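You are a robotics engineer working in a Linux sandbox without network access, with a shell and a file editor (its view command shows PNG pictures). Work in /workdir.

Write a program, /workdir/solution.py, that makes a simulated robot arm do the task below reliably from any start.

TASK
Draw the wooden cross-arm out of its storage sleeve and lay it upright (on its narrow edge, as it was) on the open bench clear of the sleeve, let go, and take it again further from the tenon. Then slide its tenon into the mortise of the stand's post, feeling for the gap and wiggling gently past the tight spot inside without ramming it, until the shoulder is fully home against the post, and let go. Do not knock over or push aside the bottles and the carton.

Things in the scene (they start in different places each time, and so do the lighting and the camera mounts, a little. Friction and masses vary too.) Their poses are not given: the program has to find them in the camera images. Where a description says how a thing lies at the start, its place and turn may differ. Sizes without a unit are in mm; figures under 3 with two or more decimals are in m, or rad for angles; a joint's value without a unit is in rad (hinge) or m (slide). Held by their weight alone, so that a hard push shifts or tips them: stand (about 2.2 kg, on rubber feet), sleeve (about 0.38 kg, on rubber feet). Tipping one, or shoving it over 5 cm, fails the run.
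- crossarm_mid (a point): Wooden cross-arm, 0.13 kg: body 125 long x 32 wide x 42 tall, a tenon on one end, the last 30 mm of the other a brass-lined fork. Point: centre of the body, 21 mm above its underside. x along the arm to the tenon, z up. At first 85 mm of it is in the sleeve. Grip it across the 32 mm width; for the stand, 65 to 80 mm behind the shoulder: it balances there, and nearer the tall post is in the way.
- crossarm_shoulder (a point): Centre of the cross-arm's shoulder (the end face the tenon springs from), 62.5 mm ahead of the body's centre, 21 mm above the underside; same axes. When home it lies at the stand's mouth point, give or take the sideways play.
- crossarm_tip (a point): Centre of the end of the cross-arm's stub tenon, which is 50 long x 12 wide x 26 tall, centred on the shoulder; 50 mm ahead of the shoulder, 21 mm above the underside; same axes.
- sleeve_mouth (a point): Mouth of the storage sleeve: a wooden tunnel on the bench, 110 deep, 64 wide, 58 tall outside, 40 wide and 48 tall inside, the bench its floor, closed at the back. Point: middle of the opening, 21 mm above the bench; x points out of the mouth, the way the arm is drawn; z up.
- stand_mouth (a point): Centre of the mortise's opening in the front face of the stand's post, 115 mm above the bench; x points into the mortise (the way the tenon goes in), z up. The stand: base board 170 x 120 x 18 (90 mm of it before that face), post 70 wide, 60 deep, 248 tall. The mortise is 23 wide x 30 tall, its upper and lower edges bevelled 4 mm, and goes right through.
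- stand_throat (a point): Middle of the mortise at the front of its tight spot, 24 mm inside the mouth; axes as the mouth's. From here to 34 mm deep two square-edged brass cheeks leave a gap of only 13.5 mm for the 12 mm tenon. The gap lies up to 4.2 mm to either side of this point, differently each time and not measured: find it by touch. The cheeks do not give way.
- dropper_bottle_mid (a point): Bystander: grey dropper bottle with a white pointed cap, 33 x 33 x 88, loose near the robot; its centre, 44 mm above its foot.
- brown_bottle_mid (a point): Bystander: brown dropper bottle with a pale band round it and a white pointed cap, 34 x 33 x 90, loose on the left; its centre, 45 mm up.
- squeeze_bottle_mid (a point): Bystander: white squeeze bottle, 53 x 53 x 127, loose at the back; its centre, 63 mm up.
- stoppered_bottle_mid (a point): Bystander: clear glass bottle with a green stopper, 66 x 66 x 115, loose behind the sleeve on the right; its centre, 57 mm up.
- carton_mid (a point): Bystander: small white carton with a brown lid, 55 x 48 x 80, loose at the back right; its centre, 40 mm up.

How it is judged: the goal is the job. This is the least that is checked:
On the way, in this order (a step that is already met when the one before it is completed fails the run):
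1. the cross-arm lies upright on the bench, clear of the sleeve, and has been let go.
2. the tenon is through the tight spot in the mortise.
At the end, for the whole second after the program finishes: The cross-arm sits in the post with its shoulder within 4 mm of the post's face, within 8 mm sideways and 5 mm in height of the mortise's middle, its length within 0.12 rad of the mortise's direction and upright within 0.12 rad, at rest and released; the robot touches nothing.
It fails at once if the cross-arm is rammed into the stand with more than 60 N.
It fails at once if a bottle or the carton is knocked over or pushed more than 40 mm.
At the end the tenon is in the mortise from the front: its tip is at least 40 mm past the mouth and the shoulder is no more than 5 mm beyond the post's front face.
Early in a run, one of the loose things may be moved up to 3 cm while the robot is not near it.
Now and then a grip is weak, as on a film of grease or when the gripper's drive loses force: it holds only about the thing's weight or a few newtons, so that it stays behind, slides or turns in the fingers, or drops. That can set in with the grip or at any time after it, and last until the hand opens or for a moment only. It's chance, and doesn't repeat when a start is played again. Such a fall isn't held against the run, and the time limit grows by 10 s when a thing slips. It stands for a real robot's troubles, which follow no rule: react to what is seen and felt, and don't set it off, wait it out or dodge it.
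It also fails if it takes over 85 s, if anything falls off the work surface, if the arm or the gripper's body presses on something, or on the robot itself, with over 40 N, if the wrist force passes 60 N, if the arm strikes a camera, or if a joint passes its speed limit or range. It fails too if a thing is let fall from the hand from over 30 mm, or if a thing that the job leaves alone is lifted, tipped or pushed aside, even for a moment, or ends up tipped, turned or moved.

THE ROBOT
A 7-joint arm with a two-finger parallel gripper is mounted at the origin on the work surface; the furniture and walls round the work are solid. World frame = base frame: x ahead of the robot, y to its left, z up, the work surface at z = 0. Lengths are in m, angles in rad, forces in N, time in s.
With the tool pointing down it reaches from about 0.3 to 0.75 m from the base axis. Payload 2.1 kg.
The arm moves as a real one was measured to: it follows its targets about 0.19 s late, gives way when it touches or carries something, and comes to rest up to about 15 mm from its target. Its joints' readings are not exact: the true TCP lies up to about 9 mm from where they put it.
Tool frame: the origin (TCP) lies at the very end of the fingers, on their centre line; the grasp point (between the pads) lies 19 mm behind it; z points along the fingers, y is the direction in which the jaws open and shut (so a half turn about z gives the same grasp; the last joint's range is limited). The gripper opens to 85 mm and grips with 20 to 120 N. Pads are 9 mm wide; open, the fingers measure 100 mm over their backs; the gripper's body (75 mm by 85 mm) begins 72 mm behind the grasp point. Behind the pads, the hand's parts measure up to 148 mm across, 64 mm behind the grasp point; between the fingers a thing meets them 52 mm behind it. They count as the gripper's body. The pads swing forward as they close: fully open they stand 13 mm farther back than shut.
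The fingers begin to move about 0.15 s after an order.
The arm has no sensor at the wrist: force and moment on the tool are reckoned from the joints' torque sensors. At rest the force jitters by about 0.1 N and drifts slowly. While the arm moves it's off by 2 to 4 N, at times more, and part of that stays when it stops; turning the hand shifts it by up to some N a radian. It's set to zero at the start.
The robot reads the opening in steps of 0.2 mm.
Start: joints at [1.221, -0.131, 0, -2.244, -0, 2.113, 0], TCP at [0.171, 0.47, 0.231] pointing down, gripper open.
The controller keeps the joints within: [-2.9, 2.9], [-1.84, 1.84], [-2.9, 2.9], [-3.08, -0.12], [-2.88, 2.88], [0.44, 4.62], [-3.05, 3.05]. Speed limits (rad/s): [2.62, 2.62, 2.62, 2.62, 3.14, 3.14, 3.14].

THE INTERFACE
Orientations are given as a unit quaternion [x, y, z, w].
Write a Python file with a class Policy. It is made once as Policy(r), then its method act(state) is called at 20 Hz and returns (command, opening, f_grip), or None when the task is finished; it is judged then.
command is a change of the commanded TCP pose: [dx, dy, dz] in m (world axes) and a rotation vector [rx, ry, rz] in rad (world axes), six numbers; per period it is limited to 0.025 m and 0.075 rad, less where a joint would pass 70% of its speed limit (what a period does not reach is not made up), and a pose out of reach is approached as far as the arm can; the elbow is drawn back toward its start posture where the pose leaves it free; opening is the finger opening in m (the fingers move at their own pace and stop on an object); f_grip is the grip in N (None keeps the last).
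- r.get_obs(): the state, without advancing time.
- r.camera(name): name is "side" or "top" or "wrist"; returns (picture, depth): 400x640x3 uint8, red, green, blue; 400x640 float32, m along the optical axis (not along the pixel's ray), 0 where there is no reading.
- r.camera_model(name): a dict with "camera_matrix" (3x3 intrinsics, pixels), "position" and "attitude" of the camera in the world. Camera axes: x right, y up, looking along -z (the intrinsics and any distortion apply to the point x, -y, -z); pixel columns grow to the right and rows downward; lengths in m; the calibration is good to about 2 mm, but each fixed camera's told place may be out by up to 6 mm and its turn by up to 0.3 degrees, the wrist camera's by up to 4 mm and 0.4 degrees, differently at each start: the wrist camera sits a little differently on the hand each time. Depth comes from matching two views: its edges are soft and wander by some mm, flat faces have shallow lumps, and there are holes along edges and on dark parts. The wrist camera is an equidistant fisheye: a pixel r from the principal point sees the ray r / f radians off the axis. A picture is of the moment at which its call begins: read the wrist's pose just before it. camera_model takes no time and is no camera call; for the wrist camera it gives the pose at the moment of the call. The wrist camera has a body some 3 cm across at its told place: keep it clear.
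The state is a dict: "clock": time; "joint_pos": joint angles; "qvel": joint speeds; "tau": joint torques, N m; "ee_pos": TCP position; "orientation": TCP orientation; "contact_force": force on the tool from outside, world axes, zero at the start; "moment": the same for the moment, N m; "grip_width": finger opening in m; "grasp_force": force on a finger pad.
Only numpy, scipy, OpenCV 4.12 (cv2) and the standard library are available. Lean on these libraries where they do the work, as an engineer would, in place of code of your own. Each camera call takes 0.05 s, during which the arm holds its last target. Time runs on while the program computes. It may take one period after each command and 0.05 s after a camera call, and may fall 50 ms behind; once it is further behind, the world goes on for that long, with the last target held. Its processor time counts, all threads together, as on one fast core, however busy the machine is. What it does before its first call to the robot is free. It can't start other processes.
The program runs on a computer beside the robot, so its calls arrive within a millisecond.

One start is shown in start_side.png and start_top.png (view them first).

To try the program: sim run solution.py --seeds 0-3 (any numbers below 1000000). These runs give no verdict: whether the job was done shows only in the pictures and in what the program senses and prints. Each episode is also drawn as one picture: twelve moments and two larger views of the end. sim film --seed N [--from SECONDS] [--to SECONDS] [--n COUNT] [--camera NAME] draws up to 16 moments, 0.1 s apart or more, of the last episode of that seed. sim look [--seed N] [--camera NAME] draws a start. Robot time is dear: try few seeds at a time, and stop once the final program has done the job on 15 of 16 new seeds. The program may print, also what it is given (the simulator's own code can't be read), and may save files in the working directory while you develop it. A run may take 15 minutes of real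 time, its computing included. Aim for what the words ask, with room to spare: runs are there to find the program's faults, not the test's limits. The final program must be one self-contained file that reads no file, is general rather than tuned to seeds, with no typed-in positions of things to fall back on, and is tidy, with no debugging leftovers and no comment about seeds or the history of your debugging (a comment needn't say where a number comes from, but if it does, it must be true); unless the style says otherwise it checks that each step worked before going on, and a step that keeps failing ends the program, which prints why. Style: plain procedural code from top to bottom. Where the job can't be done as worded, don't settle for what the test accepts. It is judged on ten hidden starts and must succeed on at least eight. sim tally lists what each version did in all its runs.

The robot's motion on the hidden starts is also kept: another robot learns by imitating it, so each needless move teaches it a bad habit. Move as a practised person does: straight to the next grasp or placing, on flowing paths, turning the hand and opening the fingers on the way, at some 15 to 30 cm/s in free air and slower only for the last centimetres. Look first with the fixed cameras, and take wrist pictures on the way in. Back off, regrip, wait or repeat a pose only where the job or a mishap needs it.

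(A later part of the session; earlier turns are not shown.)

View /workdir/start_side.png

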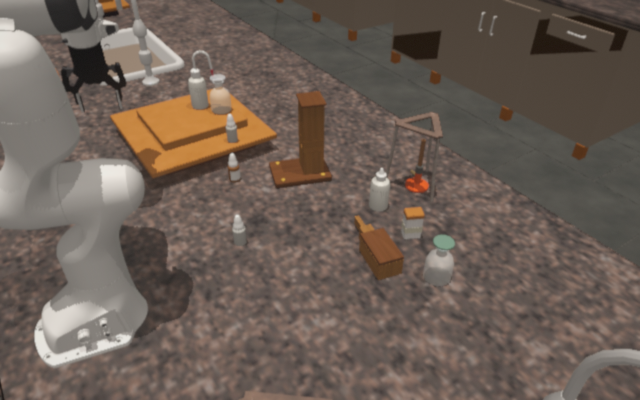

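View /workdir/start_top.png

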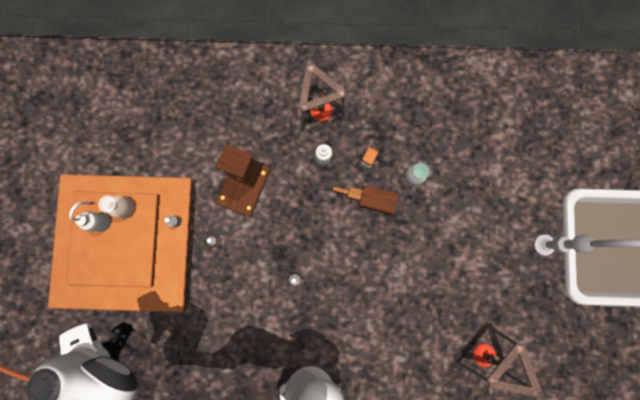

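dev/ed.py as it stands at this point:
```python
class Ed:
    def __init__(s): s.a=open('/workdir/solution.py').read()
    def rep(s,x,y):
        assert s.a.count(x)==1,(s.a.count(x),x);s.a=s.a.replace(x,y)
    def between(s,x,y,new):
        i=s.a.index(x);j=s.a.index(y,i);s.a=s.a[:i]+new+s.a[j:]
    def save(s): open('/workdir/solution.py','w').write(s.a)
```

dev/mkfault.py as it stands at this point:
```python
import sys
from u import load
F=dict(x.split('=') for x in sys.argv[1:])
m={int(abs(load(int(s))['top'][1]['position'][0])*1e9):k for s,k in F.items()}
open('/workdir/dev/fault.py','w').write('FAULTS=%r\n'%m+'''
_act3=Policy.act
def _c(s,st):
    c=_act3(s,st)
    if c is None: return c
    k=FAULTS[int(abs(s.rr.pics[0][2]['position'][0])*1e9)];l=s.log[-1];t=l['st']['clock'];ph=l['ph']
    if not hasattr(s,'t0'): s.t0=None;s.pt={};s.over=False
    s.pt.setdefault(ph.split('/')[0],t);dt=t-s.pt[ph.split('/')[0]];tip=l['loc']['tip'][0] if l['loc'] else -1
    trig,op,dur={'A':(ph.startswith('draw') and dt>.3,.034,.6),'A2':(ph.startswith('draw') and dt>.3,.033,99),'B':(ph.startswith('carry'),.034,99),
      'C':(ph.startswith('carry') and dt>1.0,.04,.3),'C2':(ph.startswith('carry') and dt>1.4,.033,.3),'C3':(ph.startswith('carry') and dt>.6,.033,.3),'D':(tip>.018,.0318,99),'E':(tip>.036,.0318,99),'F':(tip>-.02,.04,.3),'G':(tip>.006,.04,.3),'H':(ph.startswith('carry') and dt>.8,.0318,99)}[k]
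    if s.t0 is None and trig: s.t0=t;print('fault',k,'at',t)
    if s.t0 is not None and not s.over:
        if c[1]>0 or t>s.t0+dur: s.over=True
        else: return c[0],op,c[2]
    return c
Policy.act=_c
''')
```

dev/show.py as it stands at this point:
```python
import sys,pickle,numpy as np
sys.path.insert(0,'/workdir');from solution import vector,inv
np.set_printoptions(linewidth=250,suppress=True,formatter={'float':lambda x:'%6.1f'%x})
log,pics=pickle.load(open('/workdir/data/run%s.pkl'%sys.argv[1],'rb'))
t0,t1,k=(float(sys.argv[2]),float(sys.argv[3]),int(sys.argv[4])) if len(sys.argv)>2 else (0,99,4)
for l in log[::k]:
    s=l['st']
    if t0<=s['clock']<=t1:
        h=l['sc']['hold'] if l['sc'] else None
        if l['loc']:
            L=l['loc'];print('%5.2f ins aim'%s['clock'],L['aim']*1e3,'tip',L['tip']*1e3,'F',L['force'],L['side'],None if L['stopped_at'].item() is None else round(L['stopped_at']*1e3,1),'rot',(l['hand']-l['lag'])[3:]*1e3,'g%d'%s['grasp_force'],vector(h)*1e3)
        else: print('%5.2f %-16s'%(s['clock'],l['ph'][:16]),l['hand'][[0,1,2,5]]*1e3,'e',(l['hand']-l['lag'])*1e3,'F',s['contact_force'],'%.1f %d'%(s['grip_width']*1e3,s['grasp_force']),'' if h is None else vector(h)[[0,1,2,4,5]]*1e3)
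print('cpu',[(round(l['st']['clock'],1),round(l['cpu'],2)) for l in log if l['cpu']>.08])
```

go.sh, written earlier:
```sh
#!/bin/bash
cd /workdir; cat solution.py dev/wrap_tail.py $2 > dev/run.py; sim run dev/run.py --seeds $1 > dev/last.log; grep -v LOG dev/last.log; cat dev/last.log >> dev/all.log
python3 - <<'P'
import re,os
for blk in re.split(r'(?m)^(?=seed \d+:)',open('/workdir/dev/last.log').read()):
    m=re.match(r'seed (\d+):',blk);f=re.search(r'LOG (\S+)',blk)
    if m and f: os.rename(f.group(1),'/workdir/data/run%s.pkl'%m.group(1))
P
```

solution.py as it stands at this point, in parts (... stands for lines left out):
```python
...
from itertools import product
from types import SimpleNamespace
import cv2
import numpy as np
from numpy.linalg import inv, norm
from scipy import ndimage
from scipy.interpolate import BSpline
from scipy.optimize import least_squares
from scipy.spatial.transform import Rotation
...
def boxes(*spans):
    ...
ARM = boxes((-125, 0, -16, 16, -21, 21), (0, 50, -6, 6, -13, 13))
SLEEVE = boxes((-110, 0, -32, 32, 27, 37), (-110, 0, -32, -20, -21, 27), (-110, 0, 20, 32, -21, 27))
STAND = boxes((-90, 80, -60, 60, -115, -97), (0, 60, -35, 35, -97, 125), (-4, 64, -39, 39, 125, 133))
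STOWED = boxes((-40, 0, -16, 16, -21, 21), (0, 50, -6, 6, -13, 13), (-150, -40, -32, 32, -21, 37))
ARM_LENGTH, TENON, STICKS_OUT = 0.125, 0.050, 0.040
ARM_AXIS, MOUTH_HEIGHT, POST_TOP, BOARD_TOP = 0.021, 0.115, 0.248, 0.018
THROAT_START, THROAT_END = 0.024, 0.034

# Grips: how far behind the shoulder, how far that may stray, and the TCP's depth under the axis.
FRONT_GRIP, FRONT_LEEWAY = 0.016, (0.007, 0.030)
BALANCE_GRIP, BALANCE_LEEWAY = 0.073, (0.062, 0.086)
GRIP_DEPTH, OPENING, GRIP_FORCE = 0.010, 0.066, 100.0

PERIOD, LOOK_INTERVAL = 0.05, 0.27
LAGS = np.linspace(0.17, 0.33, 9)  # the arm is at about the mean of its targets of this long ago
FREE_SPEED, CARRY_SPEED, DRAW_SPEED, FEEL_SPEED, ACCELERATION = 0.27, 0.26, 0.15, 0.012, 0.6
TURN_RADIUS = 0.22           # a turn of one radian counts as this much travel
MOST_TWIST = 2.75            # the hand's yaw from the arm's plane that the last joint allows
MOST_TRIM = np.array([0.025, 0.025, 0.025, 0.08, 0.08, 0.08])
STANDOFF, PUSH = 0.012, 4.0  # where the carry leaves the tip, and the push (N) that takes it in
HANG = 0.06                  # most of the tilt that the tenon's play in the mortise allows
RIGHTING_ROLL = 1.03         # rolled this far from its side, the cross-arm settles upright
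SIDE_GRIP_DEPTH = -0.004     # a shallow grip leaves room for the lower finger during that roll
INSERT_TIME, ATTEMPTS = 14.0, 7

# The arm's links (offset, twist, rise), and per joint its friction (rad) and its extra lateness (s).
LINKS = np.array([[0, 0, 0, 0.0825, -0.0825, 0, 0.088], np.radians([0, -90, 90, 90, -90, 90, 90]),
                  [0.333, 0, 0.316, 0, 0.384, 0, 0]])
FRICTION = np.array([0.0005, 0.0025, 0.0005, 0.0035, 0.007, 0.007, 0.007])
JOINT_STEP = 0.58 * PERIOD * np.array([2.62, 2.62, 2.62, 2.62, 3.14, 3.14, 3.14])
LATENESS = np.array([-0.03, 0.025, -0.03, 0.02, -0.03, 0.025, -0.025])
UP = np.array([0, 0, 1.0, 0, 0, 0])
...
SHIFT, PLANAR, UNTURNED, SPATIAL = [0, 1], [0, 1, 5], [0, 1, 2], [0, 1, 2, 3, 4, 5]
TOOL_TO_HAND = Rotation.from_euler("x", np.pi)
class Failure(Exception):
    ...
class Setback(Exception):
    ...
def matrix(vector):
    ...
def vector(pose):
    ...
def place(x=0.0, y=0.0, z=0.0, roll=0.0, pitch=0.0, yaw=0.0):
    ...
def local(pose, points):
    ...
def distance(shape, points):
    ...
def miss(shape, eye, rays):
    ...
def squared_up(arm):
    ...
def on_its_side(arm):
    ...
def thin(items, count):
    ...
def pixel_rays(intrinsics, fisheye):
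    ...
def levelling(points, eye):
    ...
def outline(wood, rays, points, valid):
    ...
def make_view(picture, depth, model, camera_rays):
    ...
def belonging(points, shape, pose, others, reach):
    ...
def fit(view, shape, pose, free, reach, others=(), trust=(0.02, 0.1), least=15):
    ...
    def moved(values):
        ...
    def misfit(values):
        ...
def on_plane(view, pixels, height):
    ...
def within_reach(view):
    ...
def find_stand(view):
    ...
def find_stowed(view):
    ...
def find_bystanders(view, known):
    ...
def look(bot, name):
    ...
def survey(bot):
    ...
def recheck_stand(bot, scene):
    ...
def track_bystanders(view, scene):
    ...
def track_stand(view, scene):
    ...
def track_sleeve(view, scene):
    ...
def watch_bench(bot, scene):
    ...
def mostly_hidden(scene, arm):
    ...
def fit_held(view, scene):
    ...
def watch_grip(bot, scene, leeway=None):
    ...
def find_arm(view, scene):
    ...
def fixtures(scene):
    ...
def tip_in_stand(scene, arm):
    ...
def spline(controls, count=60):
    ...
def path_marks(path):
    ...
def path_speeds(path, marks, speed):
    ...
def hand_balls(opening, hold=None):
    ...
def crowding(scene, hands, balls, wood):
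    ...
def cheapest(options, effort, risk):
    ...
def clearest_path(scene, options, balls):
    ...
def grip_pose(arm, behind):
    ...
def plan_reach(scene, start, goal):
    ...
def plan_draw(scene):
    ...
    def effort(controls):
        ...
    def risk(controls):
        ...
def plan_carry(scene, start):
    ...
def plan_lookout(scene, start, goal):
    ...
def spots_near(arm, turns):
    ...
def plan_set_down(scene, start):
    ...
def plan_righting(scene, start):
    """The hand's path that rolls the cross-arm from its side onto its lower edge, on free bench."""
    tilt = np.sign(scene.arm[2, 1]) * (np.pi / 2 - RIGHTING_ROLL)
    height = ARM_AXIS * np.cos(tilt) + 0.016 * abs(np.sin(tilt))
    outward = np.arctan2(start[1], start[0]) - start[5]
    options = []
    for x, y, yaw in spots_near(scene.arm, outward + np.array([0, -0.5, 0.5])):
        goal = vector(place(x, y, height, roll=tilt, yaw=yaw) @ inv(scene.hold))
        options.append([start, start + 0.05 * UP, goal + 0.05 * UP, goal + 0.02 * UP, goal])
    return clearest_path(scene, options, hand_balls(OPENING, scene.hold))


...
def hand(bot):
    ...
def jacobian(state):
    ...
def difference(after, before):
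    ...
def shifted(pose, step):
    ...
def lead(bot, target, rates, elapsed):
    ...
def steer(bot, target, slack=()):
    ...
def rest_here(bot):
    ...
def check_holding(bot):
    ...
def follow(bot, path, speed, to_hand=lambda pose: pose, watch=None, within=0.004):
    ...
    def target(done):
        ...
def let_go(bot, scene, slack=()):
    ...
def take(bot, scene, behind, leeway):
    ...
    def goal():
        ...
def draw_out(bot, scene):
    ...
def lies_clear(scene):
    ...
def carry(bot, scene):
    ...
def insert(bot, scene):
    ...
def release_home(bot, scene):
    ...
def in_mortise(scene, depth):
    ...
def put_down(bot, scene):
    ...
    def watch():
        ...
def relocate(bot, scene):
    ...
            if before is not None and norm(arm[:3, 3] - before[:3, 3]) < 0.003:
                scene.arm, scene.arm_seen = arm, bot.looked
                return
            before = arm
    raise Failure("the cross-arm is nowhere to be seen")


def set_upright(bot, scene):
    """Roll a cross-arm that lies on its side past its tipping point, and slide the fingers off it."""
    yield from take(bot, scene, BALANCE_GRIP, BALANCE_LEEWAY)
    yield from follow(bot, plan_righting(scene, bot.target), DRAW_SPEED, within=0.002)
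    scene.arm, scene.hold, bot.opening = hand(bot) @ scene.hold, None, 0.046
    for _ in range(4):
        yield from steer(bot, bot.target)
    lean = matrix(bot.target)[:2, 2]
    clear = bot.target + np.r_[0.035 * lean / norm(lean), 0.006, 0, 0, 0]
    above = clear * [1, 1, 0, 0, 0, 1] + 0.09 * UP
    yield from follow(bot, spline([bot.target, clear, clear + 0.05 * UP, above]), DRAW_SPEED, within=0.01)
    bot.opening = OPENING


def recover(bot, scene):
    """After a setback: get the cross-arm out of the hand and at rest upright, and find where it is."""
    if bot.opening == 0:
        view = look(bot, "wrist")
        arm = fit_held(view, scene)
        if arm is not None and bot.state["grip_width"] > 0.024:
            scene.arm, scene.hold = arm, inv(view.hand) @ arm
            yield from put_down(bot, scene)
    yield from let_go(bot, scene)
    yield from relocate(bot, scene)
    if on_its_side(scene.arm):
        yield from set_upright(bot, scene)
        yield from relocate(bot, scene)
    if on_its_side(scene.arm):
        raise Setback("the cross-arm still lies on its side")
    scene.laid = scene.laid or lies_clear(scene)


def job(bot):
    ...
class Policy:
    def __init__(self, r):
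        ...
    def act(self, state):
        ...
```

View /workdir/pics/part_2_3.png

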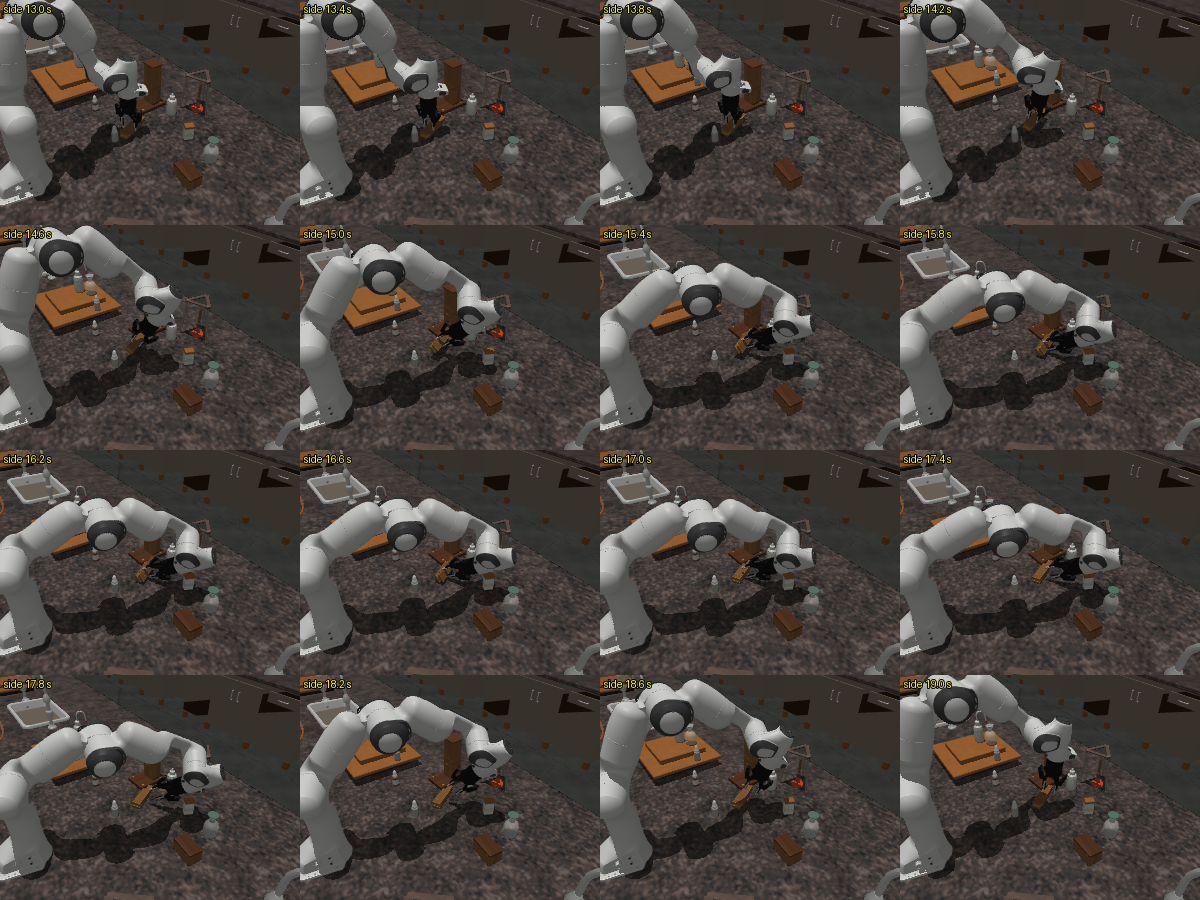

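```bash
cd /workdir/dev && python3 - <<'P'
from ed import Ed
e=Ed()
e.rep('RIGHTING_ROLL = 1.03         # rolled this far from its side, the cross-arm settles upright','RIGHTING_ROLL = 0.96         # rolled this far from its side, the cross-arm is just past its tipping point')
e.between('def set_upright','def recover','''def set_upright(bot, scene):
    """Roll a cross-arm that lies on its side onto its edge; the upper finger tips it over as it leaves."""
    yield from take(bot, scene, BALANCE_GRIP, BALANCE_LEEWAY)
    yield from follow(bot, plan_righting(scene, bot.target), DRAW_SPEED, within=0.002)
    scene.arm, scene.hold, bot.opening = hand(bot) @ scene.hold, None, 0.044
    for _ in range(4):
        yield from steer(bot, bot.target)
    lean = matrix(bot.target)[:2, 2]
    aside = np.r_[0.04 * lean / norm(lean), 0, 0, 0, 0]
    yield from follow(bot, spline([bot.target, bot.target + aside / 2, bot.target + aside]), 0.05, within=0.015)
    above = bot.target * [1, 1, 0, 0, 0, 1] + 0.09 * UP
    yield from follow(bot, spline([bot.target, bot.target + 0.05 * UP, above]), DRAW_SPEED, within=0.01)
    bot.opening = OPENING


''')
e.save()
P
python3 mkfault.py 3=C 4=C3; ./go.sh 3,4 dev/fault.py
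```

```text
seed 3: ran (67.57 s, 1.97 s of it while the program computed)
  peaks (forces smoothed over 0.04 s; joint_speed as a share of its limit): {'wrist_N': 8.32, 'joint_speed': 0.42}
  printed:
    fault C at 10.05
    10.4 s: the cross-arm has slipped in the fingers
    19.7 s: the cross-arm still lies on its side
    28.6 s: the cross-arm still lies on its side
    37.5 s: the cross-arm still lies on its side
    46.5 s: the cross-arm still lies on its side
    55.4 s: the cross-arm still lies on its side
    64.3 s: the cross-arm still lies on its side
    stopped: still not done after 7 attempts
    take@0.1 draw_out@5.4 take@7.4 carry@9.0 recover@10.6 @64.3
    weak ['10.2-10.6 carry/follow 0N', '22.8-25.6 recover/set_upright/follow 52N'] rms [ 5.8  2.2  3.4  9.7 11.3  5.6] minz 9.6 entry [] tip None Fmax None
    sleeve moved [-0.2 -0.2 -0.7] descent lateral 4.6
seed 4: ran (30.97 s, 1.93 s of it while the program computed)
  peaks (forces smoothed over 0.04 s; joint_speed as a share of its limit): {'wrist_N': 10.07, 'joint_speed': 0.44}
  printed:
    fault C3 at 9.3
    9.8 s: the cross-arm has slipped in the fingers
    home: shoulder 2.6 mm from the post, hanging by 0.100 rad
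    take@0.1 draw_out@5.4 take@7.4 carry@8.7 recover@9.9 take@19.8 carry@21.9 insert@24.3 release_home@26.6 @27.8
    weak ['8.8-8.9 carry/follow 15N', '9.6-9.9 carry/follow 0N'] rms [4.3 2.8 3.  9.7 9.  6.7] minz 10.7 entry [[-1.8 -1.7 -1. ]] tip [47.6 -1.3  0.1] Fmax [3.2 1.2 1.2]
    sleeve moved [ 0.1 -0.5  1. ] descent lateral 4.4
seed 3 drawn, picture: /workdir/pics/film_58_3.png
seed 4 drawn, picture: /workdir/pics/film_58_4.png
2 run
```

```bash
cd /workdir/dev && python3 show.py 3 15.5 19 2; python3 v.py 3 55 65; cd ..; sim film --seed 3 --from 16 --to 19 --n 16 --camera wrist
```

View /workdir/pics/o.png

```text
15.56 recover/set_upri [ 551.0    1.9   52.8  537.5] e [   6.9   -2.3  -11.7  -30.1  -17.4  -18.0] F [   0.8   -2.3   -3.9] 36.3 100 [  75.4    0.8   -8.7    7.5   -0.7]
15.66 recover/set_upri [ 553.0    2.0   48.6  535.3] e [   8.8   -2.2  -10.4  -26.0  -20.6  -20.5] F [   1.0   -1.4   -2.7] 36.3 100 [  75.4    0.8   -8.7    7.5   -0.7]
15.76 recover/set_upri [ 553.7    3.4   45.9  535.6] e [   9.5   -0.8   -7.6  -21.1  -22.1  -20.2] F [   2.0   -1.2   -2.9] 36.3 100 [  75.4    0.8   -8.7    7.5   -0.7]
15.86 recover/set_upri [ 553.0    4.6   43.2  539.3] e [   8.8    0.4   -4.9  -18.1  -20.9  -16.5] F [   1.6   -1.4   -2.5] 36.3 100 [  75.4    0.8   -8.7    7.5   -0.7]
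15.96 recover/set_upri [ 551.4    5.0   39.6  544.1] e [   7.2    0.8   -3.0  -15.8  -17.2  -11.6] F [   1.5   -1.5   -1.6] 36.3 100 [  75.4    0.8   -8.7    7.5   -0.7]
16.06 recover/set_upri [ 549.6    5.0   35.5  548.1] e [   5.4    0.8   -1.7  -12.7  -13.0   -7.7] F [   0.9   -1.7   -3.0] 36.3 100 [  75.4    0.8   -8.7    7.5   -0.7]
16.16 recover/set_upri [ 548.2    4.9   32.1  550.3] e [   4.0    0.7   -0.5   -9.3  -10.4   -5.5] F [   0.4   -1.8   -3.1] 36.3 100 [  75.4    0.8   -8.7    7.5   -0.7]
16.26 recover/set_upri [ 547.6    4.7   30.5  551.4] e [   3.4    0.5   -0.1   -6.9  -10.2   -4.4] F [   0.3   -1.6   -2.4] 36.3 100 [  75.4    0.8   -8.7    7.5   -0.7]
16.36 recover/set_upri [ 547.5    4.5   30.4  552.3] e [   3.4    0.3   -0.1   -5.9  -11.5   -3.5] F [   0.4   -1.8   -2.3] 36.3 100 [  75.4    0.8   -8.7    7.5   -0.7]
16.46 recover/set_upri [ 547.5    4.2   30.8  553.7] e [   3.3   -0.1    0.3   -6.1  -12.8   -2.1] F [   0.2   -1.8   -2.2] 36.3 100 [  75.4    0.8   -8.7    7.5   -0.7]
16.56 recover/set_upri [ 547.4    4.0   31.0  555.3] e [   3.2   -0.3    0.6   -6.2  -13.6   -0.5] F [   0.1   -1.7   -2.5] 36.3 100 [  75.4    0.8   -8.7    7.5   -0.7]
16.66 recover/set_upri [ 547.2    3.9   31.1  557.0] e [   3.0   -0.4    0.7   -6.3  -14.1    1.2] F [  -0.0   -1.6   -2.5] 36.3 100 
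16.76 recover/set_upri [ 546.8    3.9   31.1  558.6] e [   2.6   -0.3    0.6   -5.7  -14.4    2.8] F [  -0.2   -1.7   -2.6] 36.3 100 
16.86 recover/set_upri [ 546.2    4.0   30.9  560.0] e [   2.0   -0.2    0.4   -4.3  -14.0    4.2] F [  -0.1   -2.1   -1.9] 42.3 0 
16.96 recover/set_upri [ 545.3    4.6   31.8  560.4] e [   1.2    0.3    1.3    0.1  -12.7    4.6] F [  -0.3   -1.0   -1.1] 43.9 0 
17.06 recover/set_upri [ 543.6    3.8   33.6  563.9] e [  -0.9    0.1    3.1    5.9   -6.9    8.1] F [  -0.2   -0.5   -1.2] 43.9 0 
17.16 recover/set_upri [ 544.0    0.7   34.6  564.6] e [  -2.0   -0.4    4.1    6.8   -1.4    8.8] F [   0.3   -0.4   -1.0] 43.9 0 
17.26 recover/set_upri [ 546.2   -3.6   34.8  562.3] e [  -2.5   -0.5    4.3    5.8    1.9    6.5] F [   0.6   -0.2   -1.2] 43.9 0 
17.36 recover/set_upri [ 548.8   -8.2   34.4  560.0] e [  -2.5   -0.8    3.9    5.1    3.2    4.2] F [  -0.2   -0.3   -0.5] 43.9 0 
17.46 recover/set_upri [ 551.4  -12.7   33.7  558.6] e [  -2.5   -1.0    3.3    5.1    3.5    2.8] F [  -0.3   -0.2   -1.0] 43.9 0 
17.56 recover/set_upri [ 554.2  -16.9   33.0  558.0] e [  -2.4   -1.0    2.6    5.4    3.4    2.2] F [  -0.2   -0.1   -1.5] 43.9 0 
17.66 recover/set_upri [ 556.9  -20.9   32.5  557.9] e [  -2.3   -0.8    2.0    5.4    3.4    2.1] F [   0.2   -0.6   -1.4] 43.9 0 
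17.76 recover/set_upri [ 559.7  -24.9   32.1  557.9] e [  -2.1   -0.5    1.6    5.1    3.3    2.1] F [   0.6   -0.2   -1.0] 43.9 0 
17.86 recover/set_upri [ 562.2  -27.8   32.0  556.4] e [  -1.9    0.3    1.6    4.4    2.4    0.6] F [   0.6   -0.1   -1.9] 43.9 0 
17.96 recover/set_upri [ 564.6  -29.0   34.1  553.6] e [  -0.5    0.7    1.7    2.0    0.0   -2.1] F [   0.5   -0.3   -1.7] 43.9 0 
18.06 recover/set_upri [ 567.9  -30.4   39.7  553.9] e [   2.7   -0.6    0.2   -0.2   -3.1   -1.9] F [  -0.1   -1.3   -3.1] 43.9 0 
18.16 recover/set_upri [ 574.6  -32.7   47.8  552.1] e [   9.4   -2.8   -1.5   -4.6  -13.6   -3.6] F [   1.5   -2.3   -1.5] 43.9 0 
18.26 recover/set_upri [ 580.4  -34.5   57.7  549.8] e [  15.3   -4.6   -0.3   -5.3  -22.8   -6.0] F [   1.5   -2.7   -1.1] 43.9 0 
18.36 recover/set_upri [ 583.4  -34.7   67.4  550.3] e [  18.3   -4.9    3.0   -5.4  -25.9   -5.4] F [   2.1   -2.1   -0.6] 43.9 0 
18.46 recover/set_upri [ 583.9  -32.8   75.0  553.5] e [  18.7   -2.9    5.7   -5.2  -25.0   -2.2] F [   1.5   -2.6   -1.7] 43.9 0 
18.56 recover/set_upri [ 582.2  -29.7   79.7  556.8] e [  17.0    0.1    6.5   -3.9  -21.0    1.1] F [   1.3   -2.0   -1.6] 43.9 0 
18.66 recover/set_upri [ 579.0  -27.3   81.7  556.1] e [  13.8    2.5    5.3   -1.2  -12.6    0.4] F [   0.9   -0.5   -1.7] 43.9 0 
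18.76 recover/set_upri [ 575.4  -26.5   82.0  555.0] e [  10.2    3.3    2.9    1.1   -5.2   -0.8] F [   0.4   -0.5   -2.0] 43.9 0 
18.86 recover/set_upri [ 572.1  -27.1   81.8  554.6] e [   6.9    2.7    0.4    2.8   -0.9   -1.2] F [   0.8    0.1   -1.8] 43.9 0 
18.96 recover/set_upri [ 569.3  -28.4   82.1  554.5] e [   4.1    1.5   -1.2    3.8    1.5   -1.3] F [   0.9   -0.9   -1.7] 43.9 0 
cpu [(0.1, 0.08), (10.6, 0.11), (13.5, 0.14), (22.6, 0.12), (40.4, 0.12), (58.3, 0.09)]
picture: /workdir/pics/part_3_3.png
```

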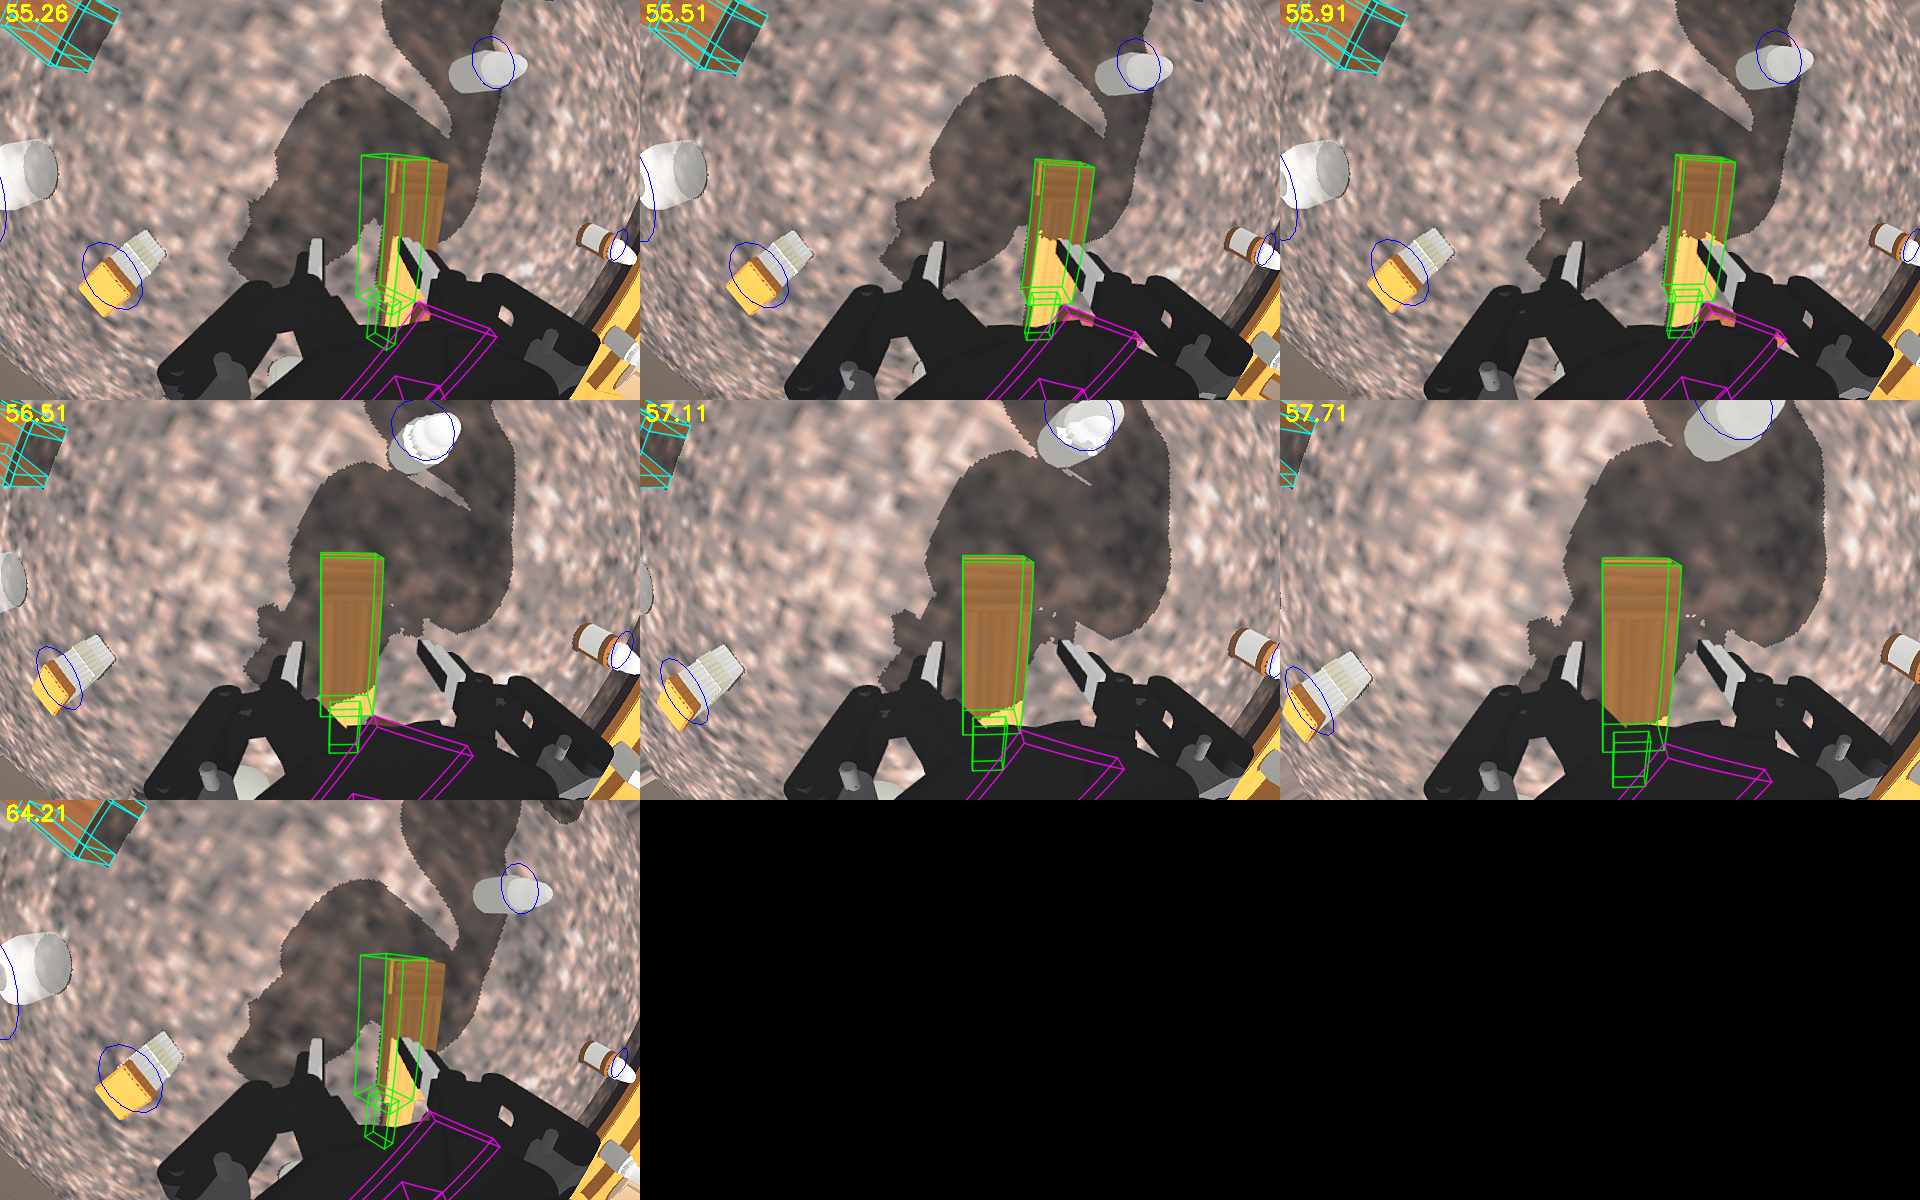

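```bash
cd /workdir/dev && python3 - <<'P'
from ed import Ed
e=Ed()
e.between('RIGHTING_ROLL = 0.96','INSERT_TIME,','''RIGHTING_ROLL = 0.78         # rolled this far from its side, the cross-arm is near its tipping point
''')
e.rep('GRIP_DEPTH, OPENING, GRIP_FORCE = 0.010, 0.066, 100.0','GRIP_DEPTH, SIDE_GRIP_DEPTH = 0.010, 0.005\nOPENING, GRIP_FORCE = 0.066, 100.0')
e.rep('height = ARM_AXIS * np.cos(tilt) + 0.016 * abs(np.sin(tilt))','height = ARM_AXIS * np.cos(tilt) + 0.016 * abs(np.sin(tilt)) - 0.002')
e.rep('None, 0.044','None, 0.046')
e.rep('aside = np.r_[0.04 * lean','aside = np.r_[0.045 * lean')
e.save()
P
./go.sh 3,4 dev/fault.py
```

```text
seed 3: ran (38.73 s, 2.33 s of it while the program computed)
  peaks (forces smoothed over 0.04 s; joint_speed as a share of its limit): {'wrist_N': 10.69, 'joint_speed': 0.42}
  printed:
    fault C at 10.05
    10.4 s: the cross-arm has slipped in the fingers
    19.4 s: the cross-arm still lies on its side
    home: shoulder 2.6 mm from the post, hanging by 0.098 rad
    take@0.1 draw_out@5.4 take@7.4 carry@9.0 recover@10.6 take@27.4 carry@29.5 insert@31.7 release_home@34.0 @35.2
    weak ['10.2-10.6 carry/follow 0N', '13.7-16.5 recover/set_upright/follow 40N'] rms [ 5.   2.8  3.3  9.7 10.1  6.8] minz 9.6 entry [[-1.8 -2.4 -1.2]] tip [48.  -0.6  0.5] Fmax [4.5 0.9 2.4]
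    sleeve moved [-0.2 -0.2 -0.7] descent lateral 4.6
seed 4: ran (32.59 s, 1.64 s of it while the program computed)
  peaks (forces smoothed over 0.04 s; joint_speed as a share of its limit): {'wrist_N': 9.63, 'joint_speed': 0.57}
  printed:
    fault C3 at 9.3
    9.8 s: the cross-arm has slipped in the fingers
    home: shoulder 2.6 mm from the post, hanging by 0.102 rad
    take@0.1 draw_out@5.4 take@7.4 carry@8.7 recover@9.9 take@19.6 carry@21.3 insert@23.7 release_home@28.5 @29.6
    weak ['9.6-9.9 carry/follow 0N', '15.3-16.6 recover/set_upright/follow 33N'] rms [ 4.9  3.9  3.6 10.3 10.2  6.5] minz 9.3 entry [[-0.2 -0.1 -0.5]] tip [47.8 -2.4  2.3] Fmax [7.1 4.7 2.1]
    sleeve moved [ 0.1 -0.5  1. ] descent lateral 4.4
seed 3 drawn, picture: /workdir/pics/film_60_3.png
seed 4 drawn, picture: /workdir/pics/film_60_4.png
2 run
```

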